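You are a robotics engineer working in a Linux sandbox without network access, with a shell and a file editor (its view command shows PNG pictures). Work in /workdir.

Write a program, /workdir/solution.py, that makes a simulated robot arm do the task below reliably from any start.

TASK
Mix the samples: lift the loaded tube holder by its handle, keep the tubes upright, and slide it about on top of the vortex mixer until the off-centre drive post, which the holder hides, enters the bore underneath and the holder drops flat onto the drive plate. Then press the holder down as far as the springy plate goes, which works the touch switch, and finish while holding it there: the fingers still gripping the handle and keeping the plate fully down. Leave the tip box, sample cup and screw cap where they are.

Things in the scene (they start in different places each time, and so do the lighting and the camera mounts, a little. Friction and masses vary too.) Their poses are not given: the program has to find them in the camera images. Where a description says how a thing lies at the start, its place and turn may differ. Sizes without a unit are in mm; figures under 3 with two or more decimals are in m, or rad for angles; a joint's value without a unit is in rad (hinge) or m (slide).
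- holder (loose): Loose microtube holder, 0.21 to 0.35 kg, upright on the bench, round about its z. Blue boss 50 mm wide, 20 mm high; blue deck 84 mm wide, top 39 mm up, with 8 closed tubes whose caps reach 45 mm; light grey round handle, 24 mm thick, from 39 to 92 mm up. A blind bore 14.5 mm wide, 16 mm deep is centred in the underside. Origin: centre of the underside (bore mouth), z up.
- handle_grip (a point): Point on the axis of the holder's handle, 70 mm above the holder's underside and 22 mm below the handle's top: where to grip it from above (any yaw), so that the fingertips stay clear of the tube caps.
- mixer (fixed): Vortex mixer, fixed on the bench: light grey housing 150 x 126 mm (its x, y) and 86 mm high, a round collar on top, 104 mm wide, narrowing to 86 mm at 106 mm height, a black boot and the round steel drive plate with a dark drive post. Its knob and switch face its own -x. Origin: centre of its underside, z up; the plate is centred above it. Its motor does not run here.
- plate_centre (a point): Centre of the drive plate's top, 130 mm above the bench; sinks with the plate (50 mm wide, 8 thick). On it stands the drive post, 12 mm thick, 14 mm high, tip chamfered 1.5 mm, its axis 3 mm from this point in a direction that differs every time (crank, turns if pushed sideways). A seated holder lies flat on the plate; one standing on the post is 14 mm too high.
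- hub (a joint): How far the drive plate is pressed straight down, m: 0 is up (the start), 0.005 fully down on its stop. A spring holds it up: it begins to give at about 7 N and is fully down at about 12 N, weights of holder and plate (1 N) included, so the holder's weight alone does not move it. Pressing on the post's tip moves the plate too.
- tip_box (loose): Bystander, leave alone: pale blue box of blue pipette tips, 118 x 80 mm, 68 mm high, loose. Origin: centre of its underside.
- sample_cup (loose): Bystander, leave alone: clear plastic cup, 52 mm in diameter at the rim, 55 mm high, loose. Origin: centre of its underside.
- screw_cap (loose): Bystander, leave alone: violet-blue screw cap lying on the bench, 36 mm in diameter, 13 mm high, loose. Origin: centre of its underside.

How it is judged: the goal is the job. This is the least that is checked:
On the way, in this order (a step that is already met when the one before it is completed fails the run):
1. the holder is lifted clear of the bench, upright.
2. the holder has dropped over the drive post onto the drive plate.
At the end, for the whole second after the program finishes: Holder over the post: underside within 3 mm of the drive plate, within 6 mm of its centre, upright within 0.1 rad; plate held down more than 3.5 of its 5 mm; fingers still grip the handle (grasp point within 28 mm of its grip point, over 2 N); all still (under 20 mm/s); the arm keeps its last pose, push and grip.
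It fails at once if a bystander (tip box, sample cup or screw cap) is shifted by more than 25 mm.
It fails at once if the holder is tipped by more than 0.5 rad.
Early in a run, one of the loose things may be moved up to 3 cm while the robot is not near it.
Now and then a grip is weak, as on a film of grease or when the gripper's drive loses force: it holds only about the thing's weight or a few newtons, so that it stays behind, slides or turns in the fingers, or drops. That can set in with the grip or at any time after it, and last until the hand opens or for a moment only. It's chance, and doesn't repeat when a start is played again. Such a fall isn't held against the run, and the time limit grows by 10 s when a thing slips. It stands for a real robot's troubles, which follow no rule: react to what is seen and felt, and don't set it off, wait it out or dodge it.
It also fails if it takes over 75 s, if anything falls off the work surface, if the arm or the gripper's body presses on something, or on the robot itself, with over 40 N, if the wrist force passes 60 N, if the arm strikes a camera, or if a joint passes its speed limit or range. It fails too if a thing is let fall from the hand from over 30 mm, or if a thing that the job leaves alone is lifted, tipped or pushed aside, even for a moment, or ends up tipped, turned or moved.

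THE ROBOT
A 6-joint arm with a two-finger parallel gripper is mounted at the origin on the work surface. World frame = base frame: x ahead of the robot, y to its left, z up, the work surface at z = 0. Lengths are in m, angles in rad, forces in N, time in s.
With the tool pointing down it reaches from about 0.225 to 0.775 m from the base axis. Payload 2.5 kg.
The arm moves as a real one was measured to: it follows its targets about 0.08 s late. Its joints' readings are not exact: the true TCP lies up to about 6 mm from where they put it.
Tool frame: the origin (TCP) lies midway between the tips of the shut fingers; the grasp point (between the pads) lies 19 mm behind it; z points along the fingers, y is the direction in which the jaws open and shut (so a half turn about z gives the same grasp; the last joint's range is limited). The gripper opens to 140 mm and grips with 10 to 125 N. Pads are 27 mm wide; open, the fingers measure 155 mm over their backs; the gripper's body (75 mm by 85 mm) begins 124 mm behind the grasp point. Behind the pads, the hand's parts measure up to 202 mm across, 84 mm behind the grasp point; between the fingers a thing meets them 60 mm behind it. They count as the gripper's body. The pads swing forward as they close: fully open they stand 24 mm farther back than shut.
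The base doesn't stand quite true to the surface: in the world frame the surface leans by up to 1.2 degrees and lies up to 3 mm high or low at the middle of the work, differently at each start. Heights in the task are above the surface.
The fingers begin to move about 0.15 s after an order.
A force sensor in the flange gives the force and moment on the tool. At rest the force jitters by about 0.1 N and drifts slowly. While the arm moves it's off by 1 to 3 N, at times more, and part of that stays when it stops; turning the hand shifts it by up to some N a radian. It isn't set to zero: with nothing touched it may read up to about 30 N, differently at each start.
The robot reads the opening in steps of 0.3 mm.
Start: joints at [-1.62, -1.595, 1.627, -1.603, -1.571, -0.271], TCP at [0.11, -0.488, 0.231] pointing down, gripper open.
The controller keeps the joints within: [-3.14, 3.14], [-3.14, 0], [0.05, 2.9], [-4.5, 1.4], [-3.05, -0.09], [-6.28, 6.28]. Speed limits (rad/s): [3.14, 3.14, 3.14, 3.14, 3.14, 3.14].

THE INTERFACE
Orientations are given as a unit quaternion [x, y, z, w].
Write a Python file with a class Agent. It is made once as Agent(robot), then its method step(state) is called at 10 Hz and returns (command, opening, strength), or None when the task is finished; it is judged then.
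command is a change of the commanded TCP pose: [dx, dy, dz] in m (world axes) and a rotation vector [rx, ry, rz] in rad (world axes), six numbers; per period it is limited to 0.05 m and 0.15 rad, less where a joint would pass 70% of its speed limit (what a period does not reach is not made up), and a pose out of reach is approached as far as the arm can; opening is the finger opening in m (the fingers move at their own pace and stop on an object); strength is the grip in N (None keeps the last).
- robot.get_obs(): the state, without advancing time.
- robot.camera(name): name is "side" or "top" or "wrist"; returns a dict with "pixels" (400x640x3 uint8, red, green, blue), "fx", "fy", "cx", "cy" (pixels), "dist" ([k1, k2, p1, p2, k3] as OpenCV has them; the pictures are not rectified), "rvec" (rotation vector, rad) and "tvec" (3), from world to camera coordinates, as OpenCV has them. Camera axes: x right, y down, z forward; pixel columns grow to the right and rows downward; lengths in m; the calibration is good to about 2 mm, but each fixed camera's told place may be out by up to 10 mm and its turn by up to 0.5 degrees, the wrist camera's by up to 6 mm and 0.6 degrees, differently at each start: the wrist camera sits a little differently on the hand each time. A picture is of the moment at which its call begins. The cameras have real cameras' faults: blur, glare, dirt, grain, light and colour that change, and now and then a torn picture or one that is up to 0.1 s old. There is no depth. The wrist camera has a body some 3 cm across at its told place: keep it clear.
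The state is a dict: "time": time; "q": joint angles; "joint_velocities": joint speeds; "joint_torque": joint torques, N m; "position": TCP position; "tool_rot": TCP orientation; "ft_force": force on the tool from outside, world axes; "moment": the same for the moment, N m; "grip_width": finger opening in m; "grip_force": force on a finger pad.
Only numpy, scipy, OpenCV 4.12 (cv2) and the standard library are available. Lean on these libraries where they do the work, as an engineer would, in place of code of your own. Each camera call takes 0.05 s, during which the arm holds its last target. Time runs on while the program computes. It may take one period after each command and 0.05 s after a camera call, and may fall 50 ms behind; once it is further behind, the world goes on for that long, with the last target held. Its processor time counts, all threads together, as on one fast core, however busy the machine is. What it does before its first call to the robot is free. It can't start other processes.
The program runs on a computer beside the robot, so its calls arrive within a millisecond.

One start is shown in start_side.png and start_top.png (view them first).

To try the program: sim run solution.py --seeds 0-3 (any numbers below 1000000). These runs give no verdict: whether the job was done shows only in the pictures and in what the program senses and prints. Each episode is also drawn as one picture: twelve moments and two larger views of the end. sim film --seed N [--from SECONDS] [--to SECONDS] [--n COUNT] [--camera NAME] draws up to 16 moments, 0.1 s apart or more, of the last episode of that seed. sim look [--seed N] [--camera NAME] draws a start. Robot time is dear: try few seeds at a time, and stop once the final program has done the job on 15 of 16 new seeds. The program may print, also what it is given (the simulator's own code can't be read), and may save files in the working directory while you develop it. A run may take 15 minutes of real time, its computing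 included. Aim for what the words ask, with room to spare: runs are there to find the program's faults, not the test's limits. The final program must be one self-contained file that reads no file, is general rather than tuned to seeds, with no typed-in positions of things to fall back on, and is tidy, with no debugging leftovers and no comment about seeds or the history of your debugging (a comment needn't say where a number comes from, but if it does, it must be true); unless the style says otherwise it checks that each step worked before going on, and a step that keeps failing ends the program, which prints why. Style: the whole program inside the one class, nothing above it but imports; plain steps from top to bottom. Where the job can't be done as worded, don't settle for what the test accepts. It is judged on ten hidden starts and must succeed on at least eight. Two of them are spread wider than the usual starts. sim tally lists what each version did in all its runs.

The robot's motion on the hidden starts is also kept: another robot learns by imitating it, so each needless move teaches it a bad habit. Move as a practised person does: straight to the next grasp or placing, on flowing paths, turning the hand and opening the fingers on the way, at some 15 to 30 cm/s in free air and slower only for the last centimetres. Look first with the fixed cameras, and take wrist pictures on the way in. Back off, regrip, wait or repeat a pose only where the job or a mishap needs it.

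```bash
cd /workdir; ls -la; sim --help; nproc; python3 -c "import cv2,scipy,numpy;print(cv2.__version__,scipy.__version__,numpy.__version__)"
```

View /workdir/start_side.png

View /workdir/start_top.png

```text
total 588
drwxr-xr-x  3 agent agent   4096 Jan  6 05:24 .
drwxr-xr-x 23 root  root    4096 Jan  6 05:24 ..
drwxr-xr-x  2 agent agent   4096 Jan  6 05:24 pics
-rw-r--r--  1 agent agent 349625 Jan  1  1970 start_side.png
-rw-r--r--  1 agent agent 234506 Jan  1  1970 start_top.png
usage: sim [-h] {run,look,film,tally} ...

positional arguments:
  {run,look,film,tally}

options:
  -h, --help            show this help message and exit
4
4.12.0 1.16.1 2.3.5
```

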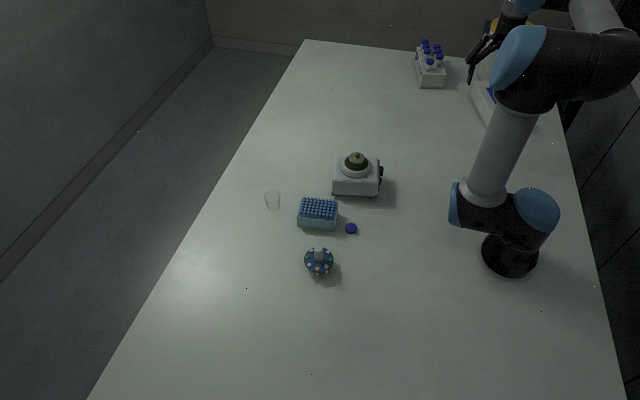

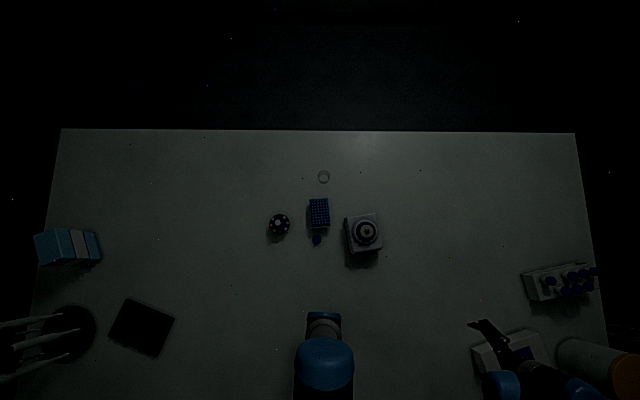

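```bash
cd /workdir; for c in run look film tally; do sim $c --help; done; ls pics; sim look --seed 1; sim look --seed 1 --camera wrist; ls pics
```

```text
usage: sim run [-h] [--seeds SEEDS] [--film] program

positional arguments:
  program

options:
  -h, --help     show this help message and exit
  --seeds SEEDS
  --film
usage: sim look [-h] [--seed SEED] [--camera CAMERA]

options:
  -h, --help       show this help message and exit
  --seed SEED
  --camera CAMERA
usage: sim film [-h] [--seed SEED] [--from START] [--to STOP] [--n N]
                [--camera CAMERA]

options:
  -h, --help       show this help message and exit
  --seed SEED
  --from START
  --to STOP
  --n N
  --camera CAMERA
usage: sim tally [-h] [program]

positional arguments:
  program

options:
  -h, --help  show this help message and exit
picture: /workdir/pics/look_1.png
picture: /workdir/pics/look_2.png
look_1.png
look_2.png
```

View /workdir/pics/look_1.png

View /workdir/pics/look_2.png

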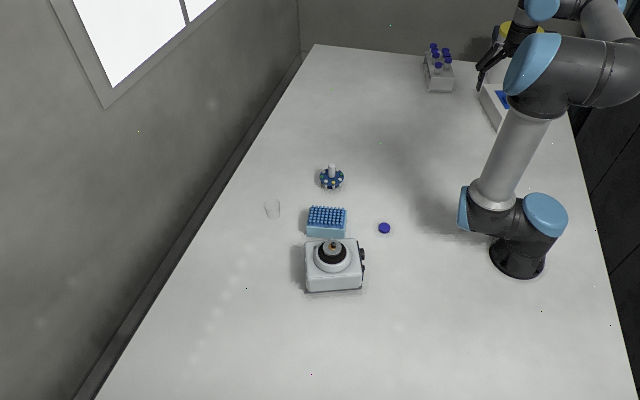

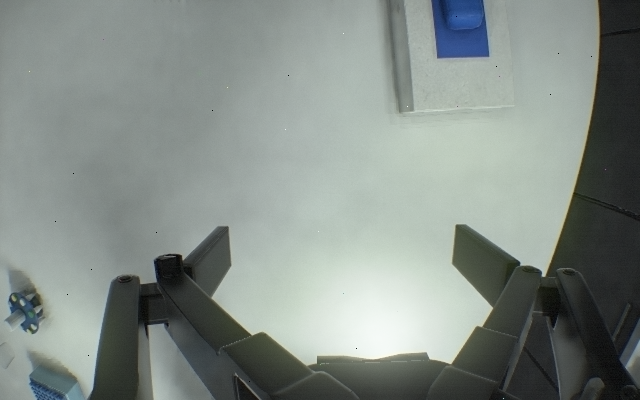

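```bash
cd /workdir; mkdir -p data; cat > grab.py <<'E'
import pickle, time, numpy as np
class Agent:
    def __init__(s, robot): s.r=robot
    def step(s, st):
        d={'st':st}
        for n in ('side','top','wrist'):
            d[n]=s.r.camera(n)
        d['side2']=s.r.camera('side'); d['top2']=s.r.camera('top')
        fn='data/start_%d.pkl'%time.time_ns()
        pickle.dump(d,open(fn,'wb')); print(fn)
        return None
E
time sim run grab.py --seeds 0-11; ls data pics
python3 - <<'E'
import pickle,glob,numpy as np,cv2
np.set_printoptions(precision=4,suppress=True)
for f in sorted(glob.glob('data/start*'))[:3]:
    d=pickle.load(open(f,'rb'));print(d['st'])
    for n in ('side','top','wrist'):
        c=d[n];R=cv2.Rodrigues(np.array(c['rvec']))[0]
        print(n,{k:v for k,v in c.items() if k!='pixels'},-R.T@np.array(c['tvec']),R)
E
```

```text
seed 0: ran (1.55 s)
  peaks (forces smoothed over 0.04 s; joint_speed as a share of its limit): {'wrist_N': 0.02, 'joint_speed': 0.0}
  printed:
    data/start_1799213367431445069.pkl
seed 1: ran (1.55 s)
  peaks (forces smoothed over 0.04 s; joint_speed as a share of its limit): {'wrist_N': 0.02, 'joint_speed': 0.0}
  printed:
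    data/start_1799213367026789650.pkl
seed 2: ran (1.55 s)
  peaks (forces smoothed over 0.04 s; joint_speed as a share of its limit): {'wrist_N': 0.02, 'joint_speed': 0.0}
  printed:
    data/start_1799213367356969496.pkl
seed 3: ran (1.55 s)
  peaks (forces smoothed over 0.04 s; joint_speed as a share of its limit): {'wrist_N': 0.02, 'joint_speed': 0.0}
  printed:
    data/start_1799213367320410100.pkl
seed 4: ran (1.55 s)
  peaks (forces smoothed over 0.04 s; joint_speed as a share of its limit): {'wrist_N': 0.03, 'joint_speed': 0.0}
  printed:
    data/start_1799213370727595997.pkl
seed 5: ran (1.55 s)
  peaks (forces smoothed over 0.04 s; joint_speed as a share of its limit): {'wrist_N': 0.02, 'joint_speed': 0.0}
  printed:
    data/start_1799213370806404113.pkl
seed 6: ran (1.55 s)
  peaks (forces smoothed over 0.04 s; joint_speed as a share of its limit): {'wrist_N': 0.03, 'joint_speed': 0.0}
  printed:
    data/start_1799213370676564930.pkl
seed 7: ran (1.55 s)
  peaks (forces smoothed over 0.04 s; joint_speed as a share of its limit): {'wrist_N': 0.03, 'joint_speed': 0.0}
  printed:
    data/start_1799213371027728062.pkl
seed 8: ran (1.55 s)
  peaks (forces smoothed over 0.04 s; joint_speed as a share of its limit): {'wrist_N': 0.02, 'joint_speed': 0.0}
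  printed:
    data/start_1799213374423064790.pkl
seed 9: ran (1.55 s)
  peaks (forces smoothed over 0.04 s; joint_speed as a share of its limit): {'wrist_N': 0.04, 'joint_speed': 0.0}
  printed:
    data/start_1799213374634670921.pkl
seed 10: ran (1.55 s)
  peaks (forces smoothed over 0.04 s; joint_speed as a share of its limit): {'wrist_N': 0.02, 'joint_speed': 0.0}
  printed:
    data/start_1799213374570006495.pkl
seed 11: ran (1.55 s)
  peaks (forces smoothed over 0.04 s; joint_speed as a share of its limit): {'wrist_N': 0.04, 'joint_speed': 0.0}
  printed:
    data/start_1799213374854334809.pkl
12 run
data:
start_1799213367026789650.pkl
start_1799213367320410100.pkl
start_1799213367356969496.pkl
start_1799213367431445069.pkl
start_1799213370676564930.pkl
start_1799213370727595997.pkl
start_1799213370806404113.pkl
start_1799213371027728062.pkl
start_1799213374423064790.pkl
start_1799213374570006495.pkl
start_1799213374634670921.pkl
start_1799213374854334809.pkl

pics:
look_1.png
look_2.png
{'time': 0.0, 'q': array([-1.6203, -1.5945,  1.6272, -1.6035, -1.5708, -0.2713]), 'joint_velocities': array([-0.0002,  0.0001, -0.0004,  0.    ,  0.0008,  0.0007]), 'joint_torque': array([  0.4621, -22.6141, -23.6442,  -2.6547,   0.0685,   0.0433]), 'position': array([ 0.11  , -0.4878,  0.2312]), 'tool_rot': array([ 0.781 , -0.6245, -0.    ,  0.    ]), 'ft_force': array([  2.4164, -16.351 ,  -7.2943]), 'moment': array([ 0.0389, -0.0201,  0.0654]), 'grip_force': 0.0, 'grip_width': 0.140112}
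side {'fx': 386.4222222222222, 'fy': 386.5611111111111, 'cx': 321.1, 'cy': 199.57777777777778, 'dist': array([ 0.0087, -0.0566, -0.0003,  0.0001,  0.0376]), 'rvec': array([ 0.3863, -2.8189,  1.0917]), 'tvec': array([0.5638, 0.1732, 1.1304])} [0.3773 0.7617 0.9504] [[-0.9635 -0.2676  0.0037]
 [-0.2003  0.7118 -0.6732]
 [ 0.1775 -0.6494 -0.7395]]
top {'fx': 291.3, 'fy': 291.3, 'cx': 319.65555555555557, 'cy': 205.48888888888888, 'dist': array([0., 0., 0., 0., 0.]), 'rvec': array([ 2.1162, -2.1595,  0.164 ]), 'tvec': array([0.0323, 0.5872, 1.1717])} [0.3973 0.0177 1.2492] [[-0.0199 -0.9998 -0.0054]
 [-0.9875  0.0205 -0.1563]
 [ 0.1563  0.0022 -0.9877]]
wrist {'fx': 342.5, 'fy': 342.16, 'cx': 319.5, 'cy': 199.5, 'dist': array([-0.1885,  0.02  ,  0.    ,  0.    ,  0.    ]), 'rvec': array([-0.343 ,  3.0845,  0.3198]), 'tvec': array([0.0186, 0.4629, 0.5613])} [ 0.1424 -0.5503  0.4545] [[-0.9756 -0.2196 -0.0012]
 [-0.2152  0.9548  0.205 ]
 [-0.0439  0.2003 -0.9788]]
{'time': 0.0, 'q': array([-1.6203, -1.5945,  1.6272, -1.6035, -1.5708, -0.2713]), 'joint_velocities': array([-0.0004,  0.0004, -0.0001,  0.0009, -0.0003, -0.0002]), 'joint_torque': array([ -0.5433, -22.352 , -23.7014,  -2.6272,  -0.0253,  -0.0066]), 'position': array([ 0.11  , -0.4878,  0.2312]), 'tool_rot': array([ 0.781 , -0.6245,  0.    , -0.    ]), 'ft_force': array([8.0472, 0.1511, 1.1099]), 'moment': array([-0.0109, -0.1029,  0.0682]), 'grip_force': 0.0, 'grip_width': 0.140112}
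side {'fx': 386.4222222222222, 'fy': 386.5611111111111, 'cx': 321.1, 'cy': 199.57777777777778, 'dist': array([ 0.0087, -0.0566, -0.0003,  0.0001,  0.0376]), 'rvec': array([ 0.4043, -2.7656,  1.1372]), 'tvec': array([0.5448, 0.1974, 1.109 ])} [0.3228 0.769  0.9328] [[-0.9565 -0.2913 -0.0129]
 [-0.198   0.6813 -0.7047]
 [ 0.2141 -0.6716 -0.7093]]
top {'fx': 291.3, 'fy': 291.3, 'cx': 319.65555555555557, 'cy': 205.48888888888888, 'dist': array([0., 0., 0., 0., 0.]), 'rvec': array([ 2.1575, -2.1091,  0.1567]), 'tvec': array([0.0112, 0.572 , 1.1743])} [0.3793 0.0076 1.25  ] [[ 0.0235 -0.9997 -0.01  ]
 [-0.9872 -0.0216 -0.1579]
 [ 0.1576  0.0136 -0.9874]]
wrist {'fx': 342.5, 'fy': 342.16, 'cx': 319.5, 'cy': 199.5, 'dist': array([-0.1885,  0.02  ,  0.    ,  0.    ,  0.    ]), 'rvec': array([-0.343 ,  3.0845,  0.3198]), 'tvec': array([0.0186, 0.4629, 0.5613])} [ 0.1424 -0.5503  0.4545] [[-0.9756 -0.2196 -0.0012]
 [-0.2152  0.9548  0.205 ]
 [-0.0439  0.2003 -0.9788]]
{'time': 0.0, 'q': array([-1.6203, -1.5945,  1.6272, -1.6035, -1.5708, -0.2713]), 'joint_velocities': array([-0.    , -0.0004,  0.0004,  0.0005,  0.0005, -0.0006]), 'joint_torque': array([ -0.2465, -21.9716, -23.7132,  -2.6936,  -0.0152,  -0.0333]), 'position': array([ 0.11  , -0.4878,  0.2312]), 'tool_rot': array([ 0.781 , -0.6245, -0.    , -0.    ]), 'ft_force': array([ -0.6739,  -6.0224, -24.3201]), 'moment': array([ 0.0902, -0.3748,  0.091 ]), 'grip_force': 0.0, 'grip_width': 0.140112}
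side {'fx': 386.4222222222222, 'fy': 386.5611111111111, 'cx': 321.1, 'cy': 199.57777777777778, 'dist': array([ 0.0087, -0.0566, -0.0003,  0.0001,  0.0376]), 'rvec': array([ 0.4319, -2.7949,  1.0686]), 'tvec': array([0.5767, 0.1979, 1.1321])} [0.3555 0.7535 0.9794] [[-0.9523 -0.305  -0.0085]
 [-0.2215  0.7103 -0.6681]
 [ 0.2098 -0.6344 -0.744 ]]
top {'fx': 291.3, 'fy': 291.3, 'cx': 319.65555555555557, 'cy': 205.48888888888888, 'dist': array([0., 0., 0., 0., 0.]), 'rvec': array([ 2.1513, -2.1197,  0.1985]), 'tvec': array([-0.0072,  0.5987,  1.1689])} [0.3872 0.014  1.2548] [[ 0.0137 -0.9998  0.0126]
 [-0.9848 -0.0157 -0.1731]
 [ 0.1733 -0.0101 -0.9848]]
wrist {'fx': 342.5, 'fy': 342.16, 'cx': 319.5, 'cy': 199.5, 'dist': array([-0.1885,  0.02  ,  0.    ,  0.    ,  0.    ]), 'rvec': array([-0.343 ,  3.0845,  0.3198]), 'tvec': array([0.0186, 0.4629, 0.5613])} [ 0.1424 -0.5503  0.4545] [[-0.9756 -0.2196 -0.0012]
 [-0.2152  0.9548  0.205 ]
 [-0.0439  0.2003 -0.9788]]

real	0m11.261s
user	0m0.018s
sys	0m0.009s
```

```bash
cd /workdir; cd data; mv start_1799213367431445069.pkl s0.pkl; mv start_1799213367026789650.pkl s1.pkl; mv start_1799213367356969496.pkl s2.pkl; mv start_1799213367320410100.pkl s3.pkl; mv start_1799213370727595997.pkl s4.pkl; mv start_1799213370806404113.pkl s5.pkl; mv start_1799213370676564930.pkl s6.pkl; mv start_1799213371027728062.pkl s7.pkl; mv start_1799213374423064790.pkl s8.pkl; mv start_1799213374634670921.pkl s9.pkl; mv start_1799213374570006495.pkl s10.pkl; mv start_1799213374854334809.pkl s11.pkl; cd ..
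python3 - <<'E'
import pickle,glob,numpy as np,cv2
for n,(x0,y0,w,h,k) in (('side',(200,110,270,230,1.8)),('top',(220,140,200,160,2.4))):
    T=[]
    for i in range(12):
        d=pickle.load(open(f'data/s{i}.pkl','rb'))
        im=d[n]['pixels'][y0:y0+h,x0:x0+w,::-1]
        im=cv2.resize(im,None,fx=k,fy=k,interpolation=cv2.INTER_CUBIC);cv2.putText(im,str(i),(5,20),0,.7,(0,0,255),2);T.append(im)
    cv2.imwrite(f'pics/m_{n}.png',np.vstack([np.hstack(T[i:i+4]) for i in (0,4,8)]))
E
```

View /workdir/pics/m_side.png

View /workdir/pics/m_top.png

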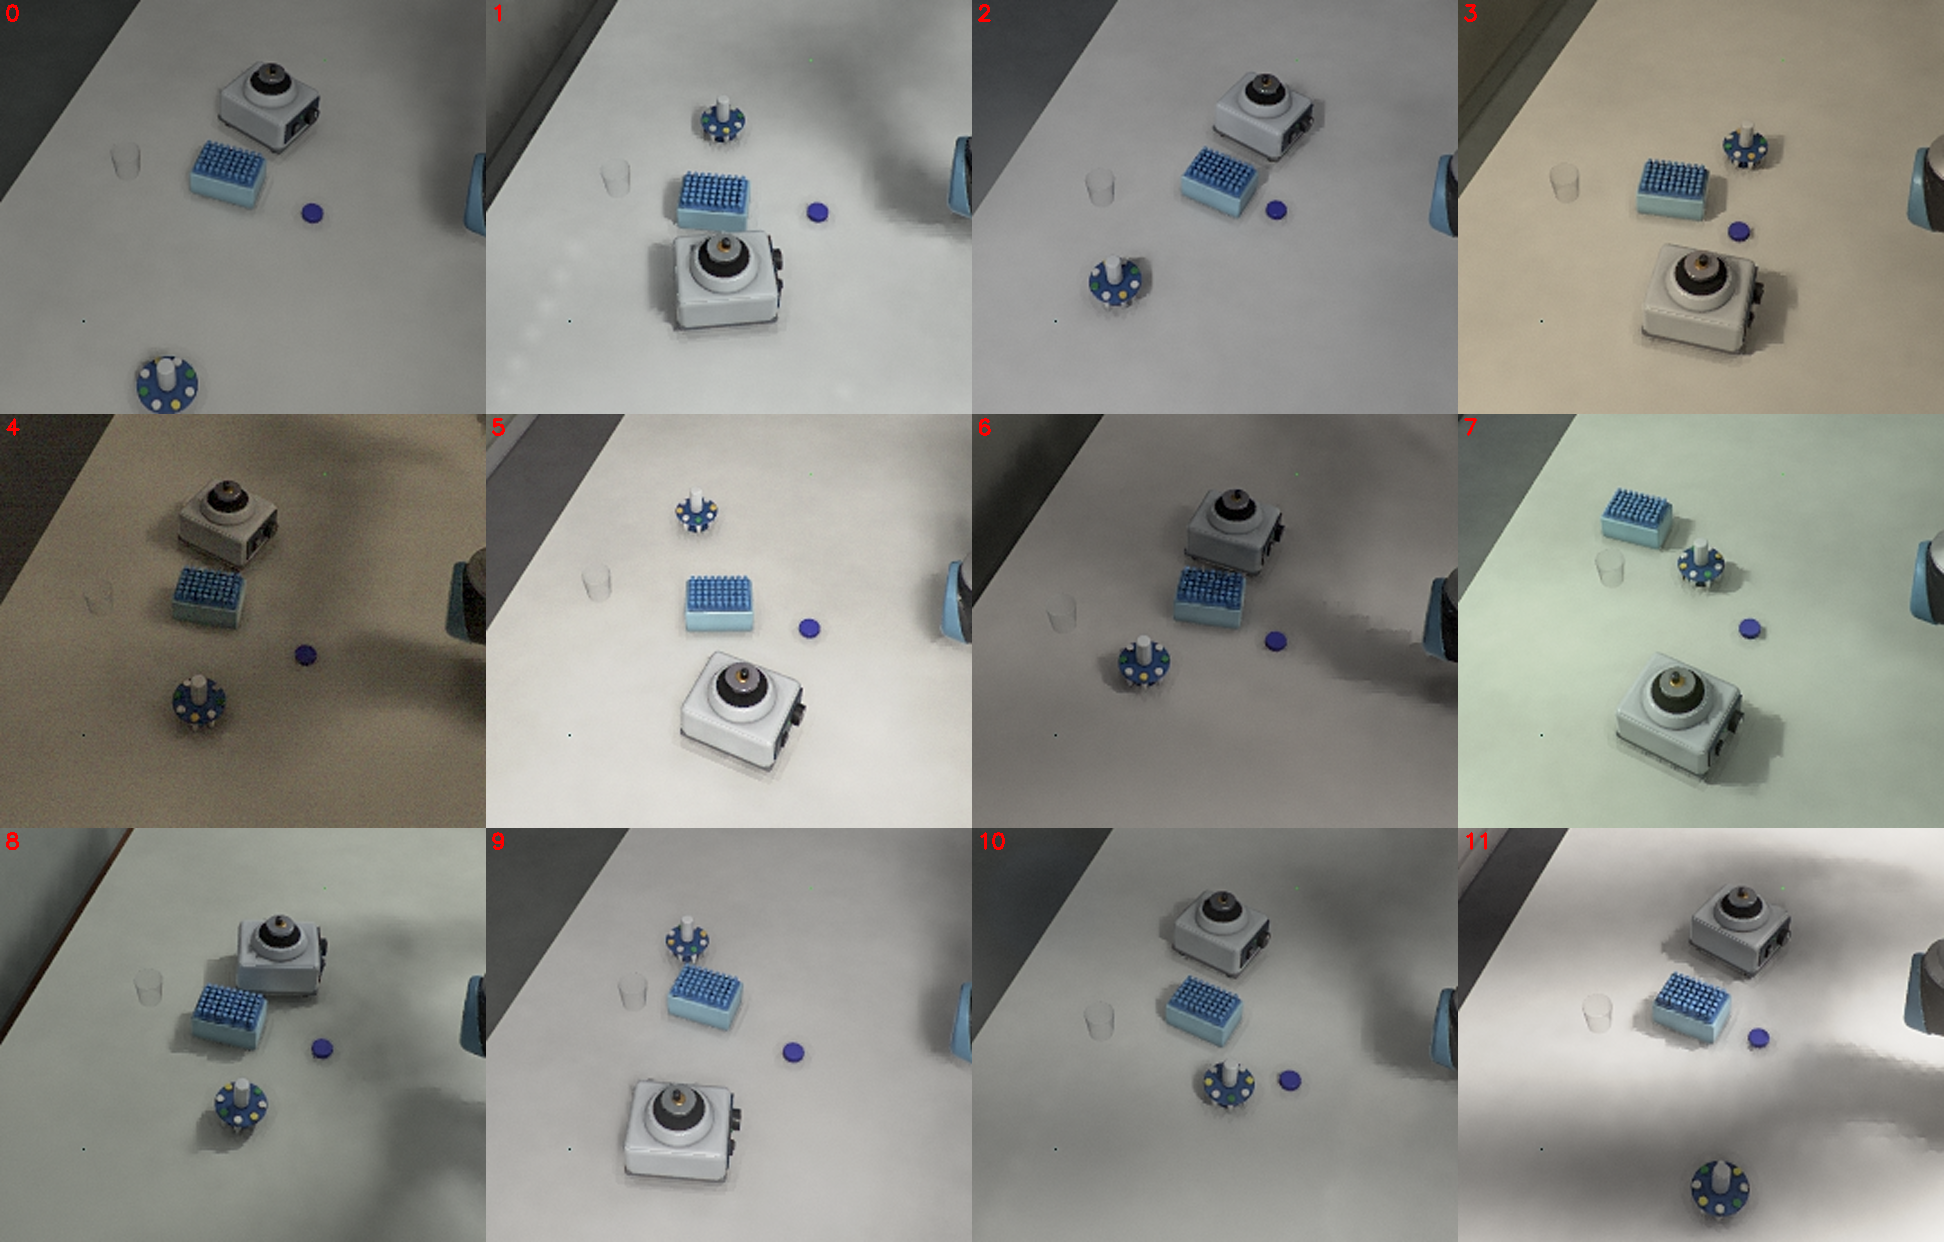

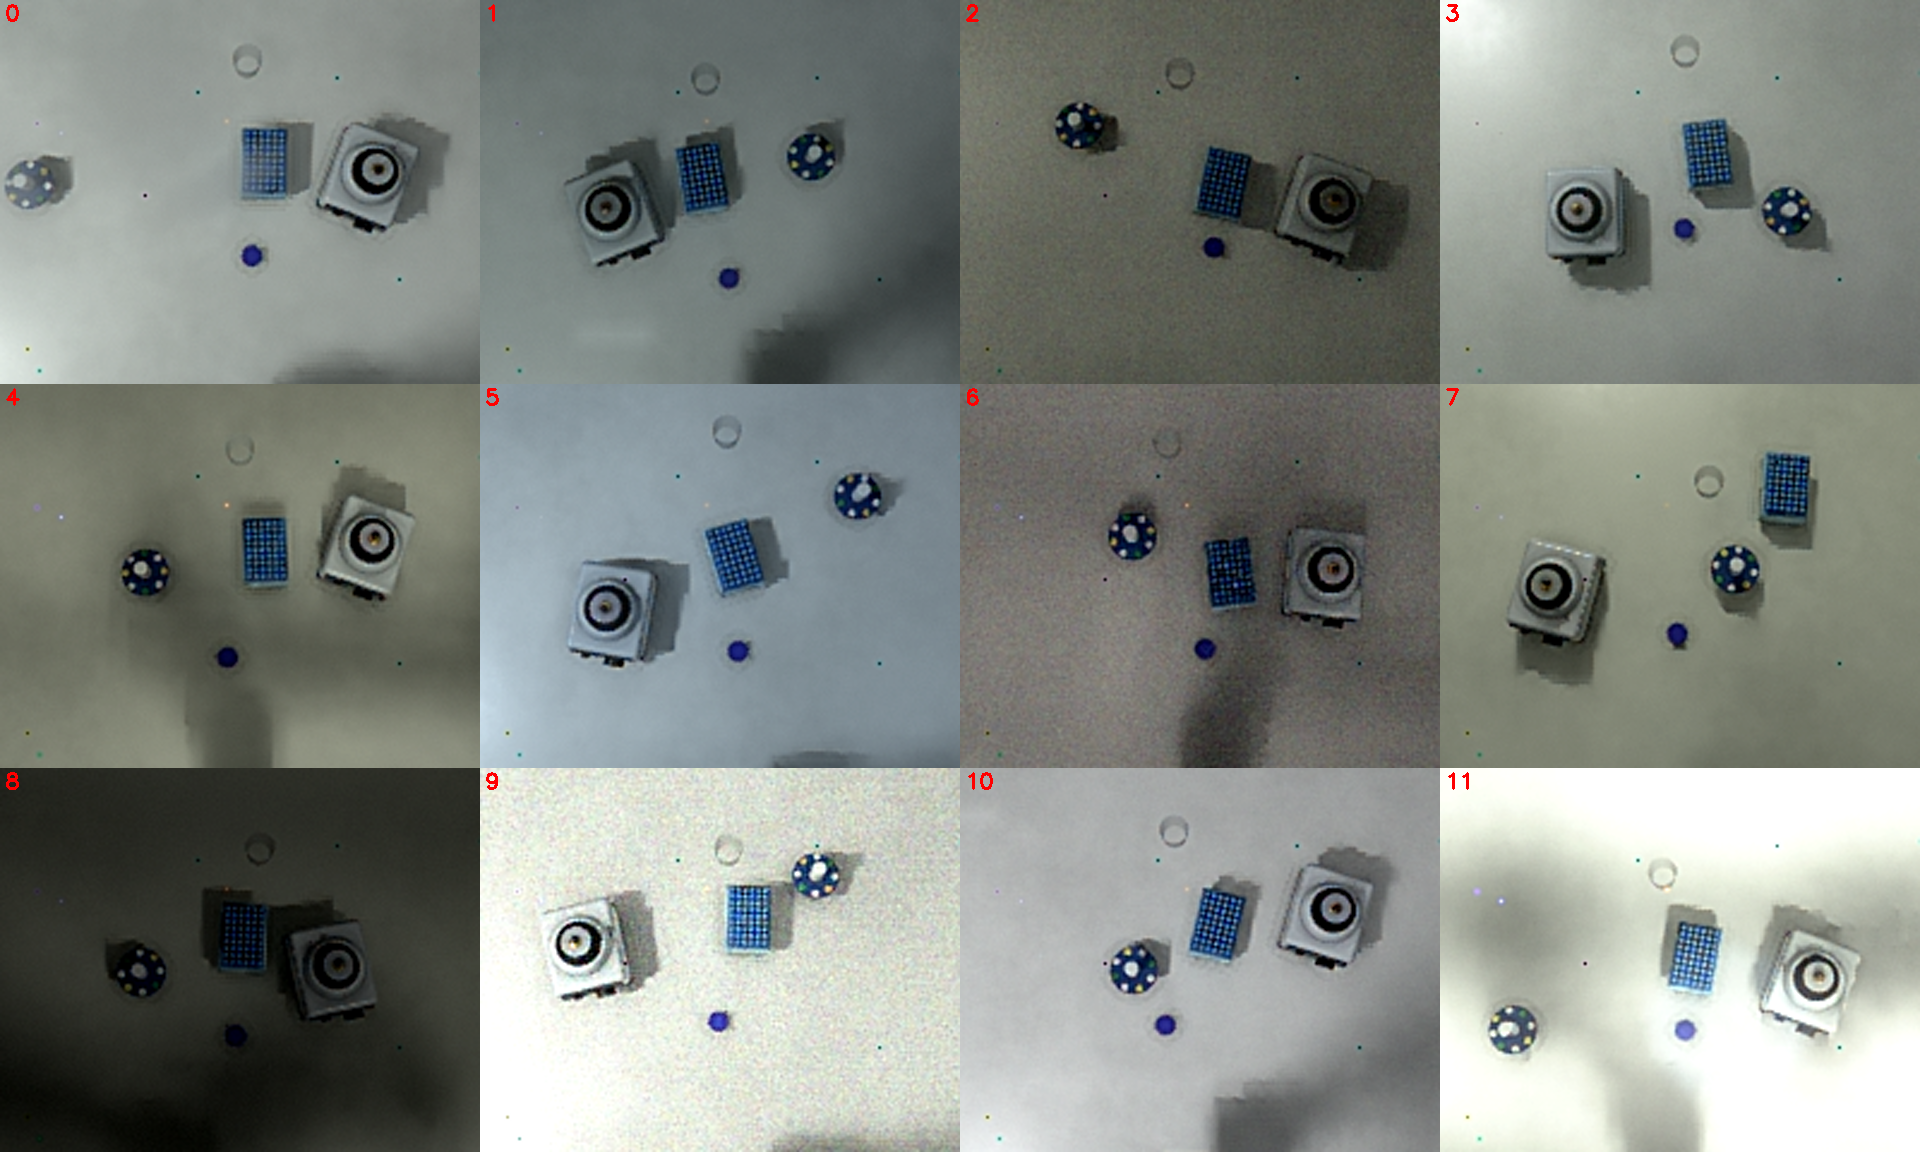

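```bash
cd /workdir; cat > coarse.py <<'E'
import pickle,glob,numpy as np,cv2,time
from scipy import ndimage
CELL=0.003
def project(c,P):
    R=cv2.Rodrigues(np.array(c['rvec']))[0]
    Q=P@R.T+c['tvec']; x=Q[...,0]/Q[...,2]; y=Q[...,1]/Q[...,2]
    k1,k2,p1,p2,k3=c['dist']; r=x*x+y*y; g=1+r*(k1+r*(k2+r*k3))
    return np.stack([c['fx']*(x*g+2*p1*x*y+p2*(r+2*x*x))+c['cx'],c['fy']*(y*g+p1*(r+2*y*y)+2*p2*x*y)+c['cy']],-1)
def eye(c): return -cv2.Rodrigues(np.array(c['rvec']))[0].T@c['tvec']
# (z0,z1,r0,r1,bright,blue)
HOLDER=[(0,0,.056,.056,1,0),(0,.02,.025,.025,0,1),(.03,.039,.042,.042,0.1,1),(.039,.092,.012,.012,1,0)]
MIXER=[(.086,.086,.056,.056,1,0),(.086,.106,.052,.043,1,0),(.106,.122,.037,.027,0,0),(.122,.13,.025,.025,.6,0),(.13,.144,.006,.006,0.1,0)]
def template(model,z,view,n=19):
    T=np.zeros((2*n+1,2*n+1,2),np.float32);T[:]=model[0][4:]
    g=np.arange(-n,n+1)*CELL
    X,Y=np.meshgrid(g,g,indexing='ij')
    for z0,z1,r0,r1,*col in model[1:]:
        for s in np.linspace(0,1,10):
            h=z0+s*(z1-z0)-z
            T[np.hypot(X-view[0]*h,Y-view[1]*h)<r0+s*(r1-r0)]=col
    return cv2.GaussianBlur(T,(0,0),.8),(np.hypot(X,Y)<n*CELL).astype(np.float32)
def score(c,model,z,lo,hi):
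    xs=np.arange(lo[0],hi[0],CELL);ys=np.arange(lo[1],hi[1],CELL)
    P=np.stack(np.meshgrid(xs,ys,[z],indexing='ij'),-1)[:,:,0]
    uv=project(c,P).astype(np.float32)
    im=cv2.remap(c['pixels'],uv,None,cv2.INTER_LINEAR,borderMode=cv2.BORDER_REPLICATE).astype(np.float32)
    im=cv2.GaussianBlur(im,(0,0),.8)
    im/=np.median(im[::4,::4].reshape(-1,3),0)
    L=np.log(im.mean(2)+.1);B=np.log((im[...,2]+.1)/(im[...,0]+.1))
    d=np.append((np.array(lo)+hi)/2,z)-eye(c)
    T,M=template(model,z,d[:2]/-d[2])
    def ncc(F,t,floor):
        m=M/M.sum();t=(t-(t*m).sum());t=t*m/np.sqrt((t*t*m).sum())
        var=cv2.filter2D(F*F,-1,m)-cv2.filter2D(F,-1,m)**2
        return cv2.filter2D(F,-1,t)/np.sqrt(np.maximum(var,0)+floor**2)
    S=ncc(L,T[...,0],.08)
    if T[...,1].any(): S=(S+ncc(B,T[...,1],.05))/2
    else: S=S-np.maximum(cv2.blur(B,(21,21)),0)
    return S,xs,ys
if __name__=='__main__':
  for f in sorted(glob.glob('data/s[0-9]*.pkl'),key=lambda s:(len(s),s)):
    d=pickle.load(open(f,'rb'));t=time.process_time();out=f
    for model,z in ((HOLDER,.039),(MIXER,.118)):
        Ss=[]
        for n in ('side','top'):
            S,xs,ys=score(d[n],model,z,(.15,-.55),(.85,.55));Ss.append(S)
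        C=sum(cv2.dilate(S,np.ones((7,7))) for S in Ss)/2
        i,j=np.unravel_index(cv2.GaussianBlur(C,(0,0),2).argmax(),C.shape)
        C2=C.copy();C2[max(i-20,0):i+20,max(j-20,0):j+20]=0
        out+=' | %.2f/%.2f '%(C[i,j],C2.max())
        for n in ('side','top'):
            p=np.array([xs[i],ys[j]])
            S,x2,y2=score(d[n],model,z,p-.09,p+.09)
            a,b=np.unravel_index(S.argmax(),S.shape);out+=' (%.3f %.3f %.2f)'%(x2[a],y2[b],S.max())
    print(out,round(time.process_time()-t,3))
E
python3 coarse.py
```

```text
data/s0.pkl | 0.56/0.52  (0.543 0.359 0.76) (0.555 0.365 0.49) | 0.86/0.36  (0.552 -0.208 0.95) (0.564 -0.220 0.82) 0.136
data/s1.pkl | 0.70/0.45  (0.594 -0.157 0.71) (0.591 -0.142 0.69) | 0.85/0.36  (0.504 0.191 0.92) (0.501 0.206 0.83) 0.123
data/s2.pkl | 0.60/0.54  (0.660 0.221 0.73) (0.657 0.218 0.64) | 0.91/0.50  (0.525 -0.202 0.95) (0.522 -0.217 0.87) 0.121
data/s3.pkl | 0.69/0.52  (0.483 -0.160 0.69) (0.483 -0.163 0.69) | 0.82/0.41  (0.471 0.191 0.91) (0.471 0.185 0.77) 0.124
data/s4.pkl | 0.67/0.51  (0.543 0.188 0.71) (0.540 0.188 0.69) | 0.86/0.35  (0.594 -0.193 0.93) (0.588 -0.199 0.84) 0.117
data/s5.pkl | 0.66/0.53  (0.666 -0.235 0.68) (0.663 -0.241 0.70) | 0.81/0.33  (0.468 0.185 0.96) (0.468 0.185 0.74) 0.123
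data/s6.pkl | 0.67/0.43  (0.612 0.119 0.69) (0.609 0.116 0.68) | 0.84/0.31  (0.549 -0.214 0.95) (0.546 -0.217 0.82) 0.117
data/s7.pkl | 0.67/0.56  (0.552 -0.067 0.66) (0.546 -0.073 0.69) | 0.85/0.45  (0.504 0.236 0.91) (0.498 0.233 0.82) 0.122
data/s8.pkl | 0.63/0.37  (0.501 0.152 0.66) (0.510 0.161 0.59) | 0.78/0.45  (0.516 -0.175 0.93) (0.522 -0.166 0.74) 0.118
data/s9.pkl | 0.64/0.50  (0.684 -0.145 0.69) (0.693 -0.163 0.67) | 0.81/0.40  (0.561 0.257 0.94) (0.573 0.245 0.81) 0.123
data/s10.pkl | 0.67/0.53  (0.489 0.122 0.67) (0.492 0.113 0.70) | 0.87/0.37  (0.594 -0.208 0.95) (0.594 -0.223 0.83) 0.119
data/s11.pkl | 0.63/0.48  (0.426 0.314 0.70) (0.405 0.314 0.68) | 0.81/0.43  (0.507 -0.202 0.94) (0.486 -0.199 0.74) 0.123
```

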